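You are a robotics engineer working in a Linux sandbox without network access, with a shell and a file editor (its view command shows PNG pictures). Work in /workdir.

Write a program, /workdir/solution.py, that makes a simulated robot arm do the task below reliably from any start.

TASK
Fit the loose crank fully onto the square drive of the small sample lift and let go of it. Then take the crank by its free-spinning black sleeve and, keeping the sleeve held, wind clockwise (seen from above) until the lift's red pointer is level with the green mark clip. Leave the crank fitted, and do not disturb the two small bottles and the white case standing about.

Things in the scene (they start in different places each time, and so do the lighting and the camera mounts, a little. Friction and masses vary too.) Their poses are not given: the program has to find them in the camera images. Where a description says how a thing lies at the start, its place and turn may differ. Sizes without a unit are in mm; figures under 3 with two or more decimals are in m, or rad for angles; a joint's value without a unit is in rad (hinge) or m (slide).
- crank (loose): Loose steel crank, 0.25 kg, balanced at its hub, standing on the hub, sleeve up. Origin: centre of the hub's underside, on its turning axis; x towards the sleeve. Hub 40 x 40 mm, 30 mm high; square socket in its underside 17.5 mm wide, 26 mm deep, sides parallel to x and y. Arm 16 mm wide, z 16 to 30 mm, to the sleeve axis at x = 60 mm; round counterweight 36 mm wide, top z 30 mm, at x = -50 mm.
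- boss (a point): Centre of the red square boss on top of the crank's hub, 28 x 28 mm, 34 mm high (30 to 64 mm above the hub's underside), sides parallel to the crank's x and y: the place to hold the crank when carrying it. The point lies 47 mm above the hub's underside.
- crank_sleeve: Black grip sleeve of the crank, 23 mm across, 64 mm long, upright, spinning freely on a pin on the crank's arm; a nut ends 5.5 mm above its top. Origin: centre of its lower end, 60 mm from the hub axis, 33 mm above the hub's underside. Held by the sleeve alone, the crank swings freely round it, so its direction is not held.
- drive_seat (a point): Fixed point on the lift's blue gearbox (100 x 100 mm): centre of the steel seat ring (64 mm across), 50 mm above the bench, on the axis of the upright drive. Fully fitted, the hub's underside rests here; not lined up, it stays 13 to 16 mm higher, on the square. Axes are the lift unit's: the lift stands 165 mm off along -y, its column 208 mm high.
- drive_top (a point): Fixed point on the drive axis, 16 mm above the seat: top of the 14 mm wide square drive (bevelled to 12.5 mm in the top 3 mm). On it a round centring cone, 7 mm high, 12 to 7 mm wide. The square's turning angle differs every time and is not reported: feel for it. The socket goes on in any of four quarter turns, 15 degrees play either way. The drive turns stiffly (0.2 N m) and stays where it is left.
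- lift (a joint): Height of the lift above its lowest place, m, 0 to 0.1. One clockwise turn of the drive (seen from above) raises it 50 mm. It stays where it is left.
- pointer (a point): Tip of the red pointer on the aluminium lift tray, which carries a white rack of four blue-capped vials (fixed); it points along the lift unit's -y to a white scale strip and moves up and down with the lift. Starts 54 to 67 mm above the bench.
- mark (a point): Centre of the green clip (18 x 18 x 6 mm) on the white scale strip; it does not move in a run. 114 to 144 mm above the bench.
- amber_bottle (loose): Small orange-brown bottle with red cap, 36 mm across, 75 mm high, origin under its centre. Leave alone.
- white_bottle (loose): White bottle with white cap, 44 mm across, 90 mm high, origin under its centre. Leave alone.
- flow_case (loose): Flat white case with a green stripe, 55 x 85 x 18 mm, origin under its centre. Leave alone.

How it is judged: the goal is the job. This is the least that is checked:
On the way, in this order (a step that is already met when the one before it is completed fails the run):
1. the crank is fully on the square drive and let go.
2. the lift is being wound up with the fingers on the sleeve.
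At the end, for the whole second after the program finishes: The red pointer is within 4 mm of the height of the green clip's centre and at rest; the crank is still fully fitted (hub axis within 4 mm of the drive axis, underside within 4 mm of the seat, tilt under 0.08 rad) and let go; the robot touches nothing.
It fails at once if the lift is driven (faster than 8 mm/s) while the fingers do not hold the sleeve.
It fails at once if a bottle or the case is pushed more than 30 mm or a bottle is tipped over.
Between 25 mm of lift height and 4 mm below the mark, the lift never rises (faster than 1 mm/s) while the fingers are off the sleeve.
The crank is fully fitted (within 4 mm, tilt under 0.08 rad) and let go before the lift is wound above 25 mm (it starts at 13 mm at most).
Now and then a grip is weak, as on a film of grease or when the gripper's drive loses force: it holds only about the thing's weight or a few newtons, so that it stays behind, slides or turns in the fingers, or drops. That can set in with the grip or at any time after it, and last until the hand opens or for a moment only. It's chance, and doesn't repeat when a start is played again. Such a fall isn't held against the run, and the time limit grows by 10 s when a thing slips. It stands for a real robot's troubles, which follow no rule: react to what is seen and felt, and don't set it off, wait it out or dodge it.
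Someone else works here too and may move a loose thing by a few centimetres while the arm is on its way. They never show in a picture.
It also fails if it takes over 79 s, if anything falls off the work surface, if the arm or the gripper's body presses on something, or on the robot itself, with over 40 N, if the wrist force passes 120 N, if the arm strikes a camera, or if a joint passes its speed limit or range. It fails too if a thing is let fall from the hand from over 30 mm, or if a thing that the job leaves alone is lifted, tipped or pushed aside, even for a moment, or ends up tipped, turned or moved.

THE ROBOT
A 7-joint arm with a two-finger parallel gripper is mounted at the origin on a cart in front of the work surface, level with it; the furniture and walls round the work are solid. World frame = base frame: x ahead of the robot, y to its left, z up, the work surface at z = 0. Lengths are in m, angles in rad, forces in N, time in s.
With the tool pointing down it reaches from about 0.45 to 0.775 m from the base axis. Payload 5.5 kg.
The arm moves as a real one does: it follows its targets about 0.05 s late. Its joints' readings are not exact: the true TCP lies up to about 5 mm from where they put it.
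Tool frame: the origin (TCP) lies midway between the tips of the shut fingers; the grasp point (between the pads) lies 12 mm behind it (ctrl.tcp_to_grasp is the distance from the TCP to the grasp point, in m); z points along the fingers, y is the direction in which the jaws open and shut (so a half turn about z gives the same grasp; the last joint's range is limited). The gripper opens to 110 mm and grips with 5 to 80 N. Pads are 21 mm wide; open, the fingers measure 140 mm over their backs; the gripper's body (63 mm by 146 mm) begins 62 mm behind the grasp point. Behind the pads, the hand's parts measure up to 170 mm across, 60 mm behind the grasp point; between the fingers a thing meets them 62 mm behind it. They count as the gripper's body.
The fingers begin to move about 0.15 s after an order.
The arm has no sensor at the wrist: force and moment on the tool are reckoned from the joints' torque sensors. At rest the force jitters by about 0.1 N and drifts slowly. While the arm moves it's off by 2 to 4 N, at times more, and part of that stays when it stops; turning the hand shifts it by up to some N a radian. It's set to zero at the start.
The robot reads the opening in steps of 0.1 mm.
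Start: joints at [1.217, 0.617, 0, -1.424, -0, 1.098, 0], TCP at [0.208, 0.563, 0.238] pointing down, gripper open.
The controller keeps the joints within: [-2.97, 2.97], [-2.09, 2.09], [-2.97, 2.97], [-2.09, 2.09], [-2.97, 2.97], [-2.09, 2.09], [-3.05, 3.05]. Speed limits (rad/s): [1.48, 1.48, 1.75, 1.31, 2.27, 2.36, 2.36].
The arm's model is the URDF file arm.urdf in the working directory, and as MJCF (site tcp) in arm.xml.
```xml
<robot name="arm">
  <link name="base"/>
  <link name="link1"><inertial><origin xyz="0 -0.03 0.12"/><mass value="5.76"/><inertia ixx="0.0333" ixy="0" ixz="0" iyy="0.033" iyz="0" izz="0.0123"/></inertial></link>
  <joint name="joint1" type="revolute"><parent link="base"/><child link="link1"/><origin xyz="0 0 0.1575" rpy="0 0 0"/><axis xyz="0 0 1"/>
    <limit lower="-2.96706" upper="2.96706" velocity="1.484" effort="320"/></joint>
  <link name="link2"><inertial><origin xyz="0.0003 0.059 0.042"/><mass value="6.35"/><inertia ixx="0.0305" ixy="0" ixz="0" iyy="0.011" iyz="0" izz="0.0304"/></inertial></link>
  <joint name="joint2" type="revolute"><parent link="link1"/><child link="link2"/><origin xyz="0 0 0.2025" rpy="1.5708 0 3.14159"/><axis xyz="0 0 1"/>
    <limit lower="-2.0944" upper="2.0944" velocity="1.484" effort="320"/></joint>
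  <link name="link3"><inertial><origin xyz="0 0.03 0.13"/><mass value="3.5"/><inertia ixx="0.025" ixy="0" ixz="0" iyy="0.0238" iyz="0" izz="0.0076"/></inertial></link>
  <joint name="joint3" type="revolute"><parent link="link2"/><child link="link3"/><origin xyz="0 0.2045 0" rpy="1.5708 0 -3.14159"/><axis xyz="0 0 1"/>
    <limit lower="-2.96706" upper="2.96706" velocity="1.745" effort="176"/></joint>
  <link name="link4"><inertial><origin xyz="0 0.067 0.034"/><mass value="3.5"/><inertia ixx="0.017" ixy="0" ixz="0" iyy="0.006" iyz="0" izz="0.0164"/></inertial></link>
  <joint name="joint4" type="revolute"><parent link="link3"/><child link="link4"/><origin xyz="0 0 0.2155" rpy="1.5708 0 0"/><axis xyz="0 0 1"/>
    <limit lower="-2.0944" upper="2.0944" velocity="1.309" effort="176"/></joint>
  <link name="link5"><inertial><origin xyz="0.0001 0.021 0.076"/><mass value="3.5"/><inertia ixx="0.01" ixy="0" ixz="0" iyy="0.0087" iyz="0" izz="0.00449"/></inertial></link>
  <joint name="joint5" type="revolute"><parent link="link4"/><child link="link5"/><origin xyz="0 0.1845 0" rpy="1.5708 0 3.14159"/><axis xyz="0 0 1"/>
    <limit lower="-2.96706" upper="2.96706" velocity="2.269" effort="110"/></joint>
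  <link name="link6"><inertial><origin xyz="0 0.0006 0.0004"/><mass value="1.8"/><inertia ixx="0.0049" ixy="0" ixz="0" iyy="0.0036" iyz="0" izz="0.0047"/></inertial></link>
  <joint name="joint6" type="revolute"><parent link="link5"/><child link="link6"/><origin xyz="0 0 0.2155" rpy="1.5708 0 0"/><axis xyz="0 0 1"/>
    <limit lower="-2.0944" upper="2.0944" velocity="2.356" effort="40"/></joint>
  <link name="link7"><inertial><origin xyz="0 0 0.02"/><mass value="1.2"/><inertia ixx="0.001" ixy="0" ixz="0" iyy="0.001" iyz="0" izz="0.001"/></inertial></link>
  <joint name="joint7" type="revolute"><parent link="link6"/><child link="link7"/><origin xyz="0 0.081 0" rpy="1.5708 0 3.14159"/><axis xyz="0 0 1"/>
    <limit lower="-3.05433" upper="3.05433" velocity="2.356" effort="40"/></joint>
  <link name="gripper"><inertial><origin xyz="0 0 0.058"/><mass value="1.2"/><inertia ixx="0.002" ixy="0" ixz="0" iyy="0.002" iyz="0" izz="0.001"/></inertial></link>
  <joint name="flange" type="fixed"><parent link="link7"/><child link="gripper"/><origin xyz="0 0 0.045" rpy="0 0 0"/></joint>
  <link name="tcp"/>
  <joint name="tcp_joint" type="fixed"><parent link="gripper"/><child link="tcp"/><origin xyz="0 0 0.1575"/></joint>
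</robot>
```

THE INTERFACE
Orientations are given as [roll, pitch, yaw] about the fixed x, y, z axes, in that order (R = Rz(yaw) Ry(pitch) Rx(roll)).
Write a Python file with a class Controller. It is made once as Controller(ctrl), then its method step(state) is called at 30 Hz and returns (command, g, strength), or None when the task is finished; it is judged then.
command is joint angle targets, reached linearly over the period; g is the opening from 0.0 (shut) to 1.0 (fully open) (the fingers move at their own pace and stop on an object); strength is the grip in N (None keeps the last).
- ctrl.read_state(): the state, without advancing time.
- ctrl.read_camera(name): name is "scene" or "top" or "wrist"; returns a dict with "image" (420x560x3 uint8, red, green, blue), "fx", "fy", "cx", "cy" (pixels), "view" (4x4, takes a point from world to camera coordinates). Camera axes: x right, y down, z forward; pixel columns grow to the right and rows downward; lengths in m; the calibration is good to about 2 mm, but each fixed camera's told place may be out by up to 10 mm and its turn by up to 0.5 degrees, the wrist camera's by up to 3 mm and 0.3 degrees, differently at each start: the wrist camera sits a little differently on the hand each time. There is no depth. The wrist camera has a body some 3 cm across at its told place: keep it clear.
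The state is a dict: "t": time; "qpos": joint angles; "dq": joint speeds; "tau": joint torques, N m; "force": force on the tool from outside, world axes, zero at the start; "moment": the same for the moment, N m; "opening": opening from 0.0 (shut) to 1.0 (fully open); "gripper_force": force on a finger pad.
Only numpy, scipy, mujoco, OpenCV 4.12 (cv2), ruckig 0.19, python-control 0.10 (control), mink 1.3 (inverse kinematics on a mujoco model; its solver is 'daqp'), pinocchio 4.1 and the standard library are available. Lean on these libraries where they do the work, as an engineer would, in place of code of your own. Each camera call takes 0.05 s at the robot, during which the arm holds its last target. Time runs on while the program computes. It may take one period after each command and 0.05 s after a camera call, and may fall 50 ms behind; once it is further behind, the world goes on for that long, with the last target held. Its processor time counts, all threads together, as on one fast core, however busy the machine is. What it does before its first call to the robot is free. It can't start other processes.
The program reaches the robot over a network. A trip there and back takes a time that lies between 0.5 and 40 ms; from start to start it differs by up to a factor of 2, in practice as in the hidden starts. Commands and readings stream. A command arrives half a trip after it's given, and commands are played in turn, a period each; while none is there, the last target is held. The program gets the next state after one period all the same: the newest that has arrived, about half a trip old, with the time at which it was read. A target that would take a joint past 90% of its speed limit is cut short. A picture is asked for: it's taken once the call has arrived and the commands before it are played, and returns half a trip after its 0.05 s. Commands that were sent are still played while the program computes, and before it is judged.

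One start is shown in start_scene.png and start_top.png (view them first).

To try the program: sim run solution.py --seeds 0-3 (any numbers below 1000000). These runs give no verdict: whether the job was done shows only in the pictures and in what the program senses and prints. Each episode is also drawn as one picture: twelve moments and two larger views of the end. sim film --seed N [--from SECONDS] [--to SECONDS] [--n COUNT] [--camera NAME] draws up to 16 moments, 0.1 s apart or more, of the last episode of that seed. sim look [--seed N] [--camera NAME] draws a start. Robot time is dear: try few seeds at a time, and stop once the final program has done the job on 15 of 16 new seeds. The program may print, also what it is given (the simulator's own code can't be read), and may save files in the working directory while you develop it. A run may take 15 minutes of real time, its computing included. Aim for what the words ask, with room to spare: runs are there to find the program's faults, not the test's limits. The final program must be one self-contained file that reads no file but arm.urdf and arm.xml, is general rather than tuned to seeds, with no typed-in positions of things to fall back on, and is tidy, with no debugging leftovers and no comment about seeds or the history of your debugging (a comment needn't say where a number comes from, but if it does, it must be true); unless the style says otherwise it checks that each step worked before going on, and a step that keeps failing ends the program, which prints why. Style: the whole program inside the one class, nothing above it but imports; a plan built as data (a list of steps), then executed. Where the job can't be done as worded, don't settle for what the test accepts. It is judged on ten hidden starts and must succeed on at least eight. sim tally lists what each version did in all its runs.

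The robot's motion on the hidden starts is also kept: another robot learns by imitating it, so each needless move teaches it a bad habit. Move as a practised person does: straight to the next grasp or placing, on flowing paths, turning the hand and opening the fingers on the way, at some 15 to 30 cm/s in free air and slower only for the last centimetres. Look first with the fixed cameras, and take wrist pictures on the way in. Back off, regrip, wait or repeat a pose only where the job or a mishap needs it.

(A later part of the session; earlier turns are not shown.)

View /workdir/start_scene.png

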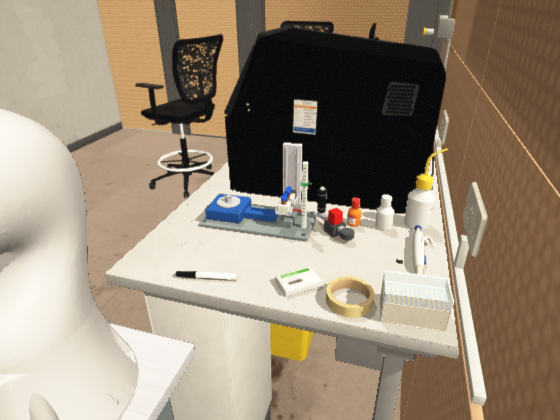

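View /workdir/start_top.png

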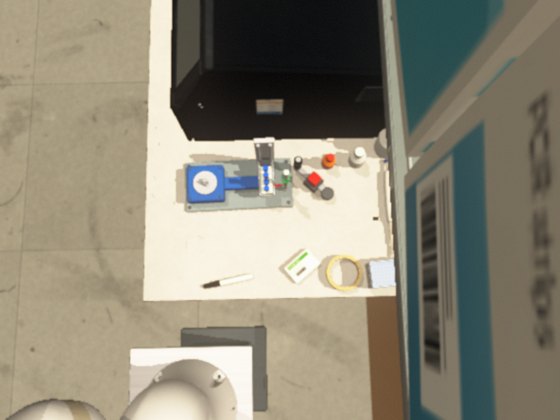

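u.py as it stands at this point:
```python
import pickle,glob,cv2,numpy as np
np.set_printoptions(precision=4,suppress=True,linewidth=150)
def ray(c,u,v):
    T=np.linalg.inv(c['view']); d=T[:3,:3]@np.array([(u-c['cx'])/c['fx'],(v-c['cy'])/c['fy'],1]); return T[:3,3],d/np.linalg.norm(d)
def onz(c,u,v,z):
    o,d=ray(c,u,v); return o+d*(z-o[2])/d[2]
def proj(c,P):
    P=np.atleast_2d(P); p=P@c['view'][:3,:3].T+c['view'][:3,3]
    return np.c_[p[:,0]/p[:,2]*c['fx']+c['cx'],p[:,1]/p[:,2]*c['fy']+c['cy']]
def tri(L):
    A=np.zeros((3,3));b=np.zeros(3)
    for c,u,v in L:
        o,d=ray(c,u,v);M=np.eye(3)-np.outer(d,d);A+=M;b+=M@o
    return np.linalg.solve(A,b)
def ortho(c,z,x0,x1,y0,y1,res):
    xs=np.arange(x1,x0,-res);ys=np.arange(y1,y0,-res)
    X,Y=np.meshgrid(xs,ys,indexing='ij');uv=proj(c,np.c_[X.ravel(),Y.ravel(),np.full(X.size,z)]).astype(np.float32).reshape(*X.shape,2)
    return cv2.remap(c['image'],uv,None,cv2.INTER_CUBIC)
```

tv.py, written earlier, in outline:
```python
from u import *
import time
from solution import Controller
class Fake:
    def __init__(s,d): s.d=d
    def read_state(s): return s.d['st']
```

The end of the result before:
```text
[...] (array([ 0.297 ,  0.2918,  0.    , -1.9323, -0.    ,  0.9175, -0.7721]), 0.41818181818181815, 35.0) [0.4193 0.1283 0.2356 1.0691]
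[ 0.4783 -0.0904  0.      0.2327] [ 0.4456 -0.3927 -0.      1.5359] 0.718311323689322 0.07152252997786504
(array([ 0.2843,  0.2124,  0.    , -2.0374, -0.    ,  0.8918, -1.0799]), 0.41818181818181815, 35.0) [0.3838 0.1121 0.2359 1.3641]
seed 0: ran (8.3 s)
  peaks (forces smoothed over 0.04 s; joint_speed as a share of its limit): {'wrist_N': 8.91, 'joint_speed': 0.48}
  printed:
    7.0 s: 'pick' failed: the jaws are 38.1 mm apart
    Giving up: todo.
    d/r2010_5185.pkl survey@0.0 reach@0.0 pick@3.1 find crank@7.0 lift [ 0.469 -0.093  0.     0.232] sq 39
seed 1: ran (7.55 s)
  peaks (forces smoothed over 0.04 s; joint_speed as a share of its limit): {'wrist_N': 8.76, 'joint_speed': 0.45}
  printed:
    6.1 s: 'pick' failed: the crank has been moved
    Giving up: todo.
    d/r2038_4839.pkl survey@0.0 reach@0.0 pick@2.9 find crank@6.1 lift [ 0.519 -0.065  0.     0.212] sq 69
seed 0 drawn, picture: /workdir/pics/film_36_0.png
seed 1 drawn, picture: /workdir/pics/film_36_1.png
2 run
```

```bash
cd /workdir; cat > show.py <<'E'
import sys
from u import *
I=[]
for f in sys.argv[1:]:
    P,L=pickle.load(open(f,'rb'))
    for c in P[3:]:
        if c['n']=='wrist':
            im=c['image'].copy();cv2.putText(im,'%s %.1f'%(c['phase'],c['t']),(5,15),0,.5,(255,0,255));I.append(im);print(c['phase'],c['pose'],c['vars'].get('crank'))
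I=I[:12]
while len(I)%3:I.append(I[0]*0)
cv2.imwrite('d/w.png',np.vstack([np.hstack(I[i:i+3]) for i in range(0,len(I),3)])[...,::-1])
E
python show.py d/r*.pkl; python -c "
from u import *
P,L=pickle.load(open('d/r2010_5185.pkl','rb'))
for l in L[-45:]: print(round(l['st']['t'],2),l['pose'],l['st']['force'].round(1),round(l['st']['opening']*110,1),round(l['st']['gripper_force'],1),round(l['cpu'],3))"
```

View /workdir/d/w.png

```text
reach [ 0.4516 -0.1277  0.2352  1.4438] [ 0.4456 -0.3927 -0.      1.5359]
pick [ 0.4374 -0.3878  0.1719  1.5333] [ 0.4365 -0.3952 -0.      1.5359]
pick [ 0.4373 -0.3957  0.0307  1.4434] [ 0.4373 -0.3957 -0.0038  1.4434]
reach [ 0.473  -0.0677  0.2352  0.3302] [ 0.5368 -0.4196 -0.      3.002 ]
pick [ 0.5407 -0.4252  0.172  -0.1285] [ 0.5421 -0.434  -0.      3.002 ]
pick [ 0.5411 -0.4352  0.0322 -0.0582] [ 0.5411 -0.4352 -0.0023  3.0834]
5.45 [ 0.4373 -0.3957  0.0459  1.4434] [-1.9 -0.   1.4] 46.0 0.0 0.0
5.48 [ 0.4373 -0.3957  0.0437  1.4434] [-1.5  0.4 -0.1] 46.0 0.0 0.002
5.52 [ 0.4373 -0.3957  0.0418  1.4434] [-1.6 -0.5  0.1] 46.0 0.0 0.0
5.55 [ 0.4373 -0.3957  0.0399  1.4434] [-1.6  1.1  0.5] 46.0 0.0 0.001
5.58 [ 0.4373 -0.3957  0.038   1.4434] [-2.3  0.3  0.1] 46.0 0.0 0.0
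5.62 [ 0.4373 -0.3957  0.036   1.4434] [-2.9  0.6  1. ] 46.0 0.0 0.0
5.65 [ 0.4373 -0.3957  0.0341  1.4434] [-2.5  0.4  1.1] 46.0 0.0 0.0
5.68 [ 0.4373 -0.3957  0.0325  1.4434] [-1.9 -0.7  0.8] 46.0 0.0 0.0
5.72 [ 0.4373 -0.3957  0.0315  1.4434] [-0.5 -0.3  0.4] 46.0 0.0 0.0
5.75 [ 0.4373 -0.3957  0.0309  1.4434] [-1.1  0.6  1.1] 46.0 0.0 0.0
5.78 [ 0.4373 -0.3957  0.0307  1.4434] [-1.8  0.8  0.3] 46.0 0.0 0.0
5.82 [ 0.4373 -0.3957  0.0307  1.4434] [-2.2  1.5 -0.3] 46.0 0.0 0.0
5.85 [ 0.4373 -0.3957  0.0307  1.4434] [-1.7  1.5 -0.2] 46.0 0.0 0.049
5.95 [ 0.4373 -0.3957  0.0307  1.4434] [-1.2  0.9  0.5] 46.0 0.0 0.028
5.98 [ 0.4373 -0.3957  0.0307  1.4434] [-1.5  1.   0.8] 46.0 0.0 0.002
6.02 [ 0.4373 -0.3957  0.0307  1.4434] [-1.5  1.2  0.6] 46.0 0.0 0.001
6.05 [ 0.4373 -0.3957  0.0307  1.4434] [-1.5  1.1  0.7] 46.0 0.0 0.0
6.08 [ 0.4373 -0.3957  0.0307  1.4434] [-1.4  1.3  0.4] 46.0 0.0 0.0
6.12 [ 0.4373 -0.3957  0.0307  1.4434] [ 0.7  2.  -0.5] 41.3 3.3 0.001
6.15 [ 0.4373 -0.3957  0.0307  1.4434] [-1.3  1.2  0.3] 38.3 35.0 0.001
6.18 [ 0.4373 -0.3957  0.0307  1.4434] [-1.5  1.1  0.9] 38.1 35.0 0.0
6.22 [ 0.4373 -0.3957  0.0307  1.4434] [-1.5  1.1  0.9] 38.1 35.0 0.0
6.25 [ 0.4373 -0.3957  0.0307  1.4434] [-1.5  1.2  0.9] 38.1 35.0 0.0
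6.28 [ 0.4373 -0.3957  0.0307  1.4434] [-1.6  1.1  0.7] 38.1 35.0 0.0
6.32 [ 0.4373 -0.3957  0.0307  1.4434] [-1.4  1.1  0.8] 38.1 35.0 0.0
6.35 [ 0.4373 -0.3957  0.0307  1.4434] [-1.4  1.2  1. ] 38.1 35.0 0.0
6.38 [ 0.4373 -0.3957  0.0307  1.4434] [-1.4  1.2  0.8] 38.1 35.0 0.001
6.42 [ 0.4373 -0.3957  0.0307  1.4434] [-1.4  1.2  0.8] 38.1 35.0 0.0
6.45 [ 0.4373 -0.3957  0.0307  1.4434] [-1.5  1.2  0.8] 38.1 35.0 0.0
6.48 [ 0.4373 -0.3957  0.0307  1.4434] [-1.5  1.2  0.8] 38.1 35.0 0.0
6.52 [ 0.4373 -0.3957  0.0307  1.4434] [-1.4  1.1  0.9] 38.1 35.0 0.0
6.55 [ 0.4373 -0.3957  0.0307  1.4434] [-1.4  1.1  0.9] 38.1 35.0 0.0
6.58 [ 0.4373 -0.3957  0.0307  1.4434] [-1.4  1.2  1. ] 38.1 35.0 0.0
6.62 [ 0.4373 -0.3957  0.0307  1.4434] [-1.4  1.3  0.9] 38.1 35.0 0.0
6.65 [ 0.4373 -0.3957  0.0307  1.4434] [-1.5  1.1  0.7] 38.1 35.0 0.0
6.68 [ 0.4373 -0.3957  0.0307  1.4434] [-1.3  1.1  0.8] 38.1 35.0 0.0
6.72 [ 0.4373 -0.3957  0.0307  1.4434] [-1.6  1.1  0.9] 38.1 35.0 0.0
6.75 [ 0.4373 -0.3957  0.0307  1.4434] [-1.3  1.3  1. ] 38.1 35.0 0.0
6.78 [ 0.4373 -0.3957  0.0307  1.4434] [-1.5  1.3  0.9] 38.1 35.0 0.0
6.82 [ 0.4373 -0.3957  0.0307  1.4434] [-1.4  1.2  0.7] 38.1 35.0 0.002
6.85 [ 0.4373 -0.3957  0.0307  1.4434] [-1.4  1.2  0.9] 38.1 35.0 0.0
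6.88 [ 0.4373 -0.3957  0.0307  1.4434] [-1.5  1.2  0.8] 38.1 35.0 0.0
6.92 [ 0.4373 -0.3957  0.0307  1.4434] [-1.5  1.1  0.8] 38.1 35.0 0.0
6.95 [ 0.4373 -0.3957  0.0307  1.4434] [-1.5  1.3  1. ] 38.1 35.0 0.0
6.98 [ 0.4373 -0.3957  0.0307  1.4434] [-1.5  1.2  0.9] 38.1 35.0 0.0
```

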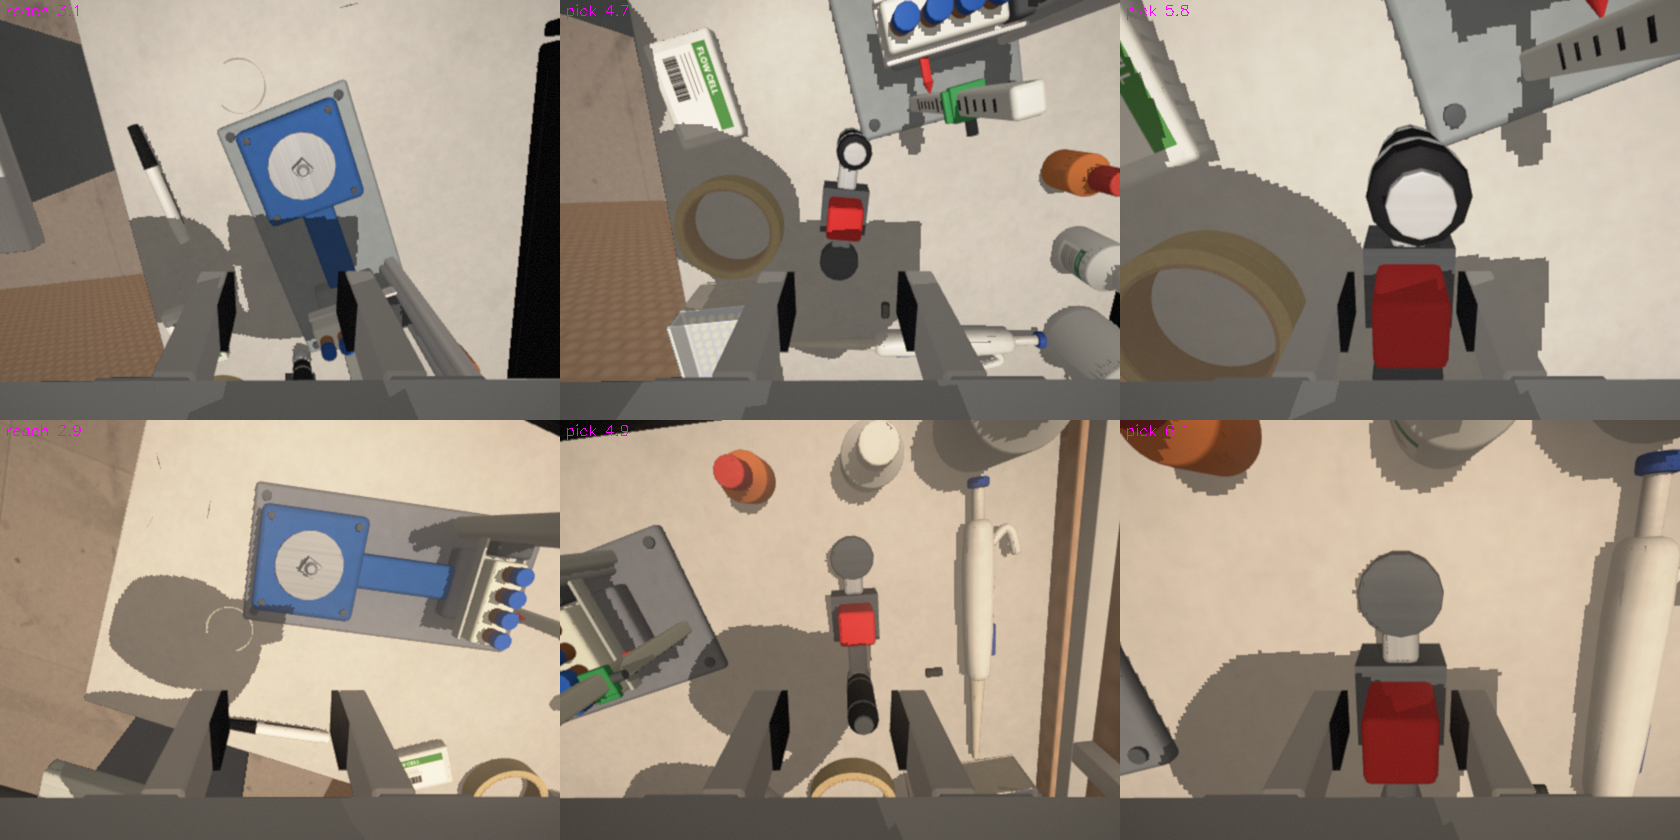

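```bash
cd /workdir; cat > tb.py <<'E'
from tv import *
C=Controller(Fake(pickle.load(open('d/g16582346.pkl','rb'))))
I=[]
for f in sorted(glob.glob('d/r*.pkl')):
    P,L=pickle.load(open(f,'rb'))
    for c in P[4:6]:
        g=P[5]['vars']['crank'].copy();g[2]=0
        for r in (.001,.002,.003,.004):
            C.BOSS_ROUNDING=r; x=C.measure_boss(c,g,[.01,.01,.01,.1,.001]);print(r,x)
        C.BOSS_ROUNDING=.003;x=C.measure_boss(c,g,[.01,.01,.01,.1,.001])
        uv=C.project(c,C.place(C.corners(C.BOSS),x[:4]));u,v=uv.mean(0).astype(int)
        im=cv2.resize(c['image'][v-60:v+60,u-60:u+60],None,fx=6,fy=6,interpolation=2)
        for p in uv: cv2.circle(im,((p-[u-60,v-60]+.5)*6).astype(int),3,(0,255,255),-1)
        I.append(im)
cv2.imwrite('d/z.png',np.vstack([np.hstack(I[:2]),np.hstack(I[2:4])])[...,::-1])
E
python tb.py
```

View /workdir/d/z.png

```text
0.001 [ 0.4372 -0.3971 -0.0085  1.4442  0.0002]
0.002 [ 0.4373 -0.3959 -0.0046  1.4438  0.0002]
0.003 [ 0.4374 -0.3945 -0.0003  1.4368  0.0001]
0.004 [ 0.4375 -0.3931  0.0041  1.4378 -0.    ]
0.001 [ 0.4386 -0.3962 -0.0023  1.4453  0.0001]
0.002 [ 0.4387 -0.3954 -0.0007  1.4435  0.0002]
0.003 [ 0.4388 -0.394   0.0014  1.4422 -0.0001]
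0.004 [ 0.439  -0.3926  0.0035  1.4462 -0.0001]
0.001 [ 0.5399 -0.4352 -0.0065  3.0786 -0.0002]
0.002 [ 0.5408 -0.4353 -0.0031  3.0858 -0.0002]
0.003 [ 0.5418 -0.4353  0.0005  3.0868 -0.0001]
0.004 [ 0.5429 -0.4353  0.0044  3.0857  0.    ]
0.001 [ 0.5406 -0.4357 -0.0024  3.0837 -0.0002]
0.002 [ 0.5411 -0.4357 -0.0012  3.0818 -0.0003]
0.003 [ 0.5424 -0.4358  0.0009  3.0843 -0.0001]
0.004 [ 0.5438 -0.4359  0.0031  3.0852  0.0001]
```

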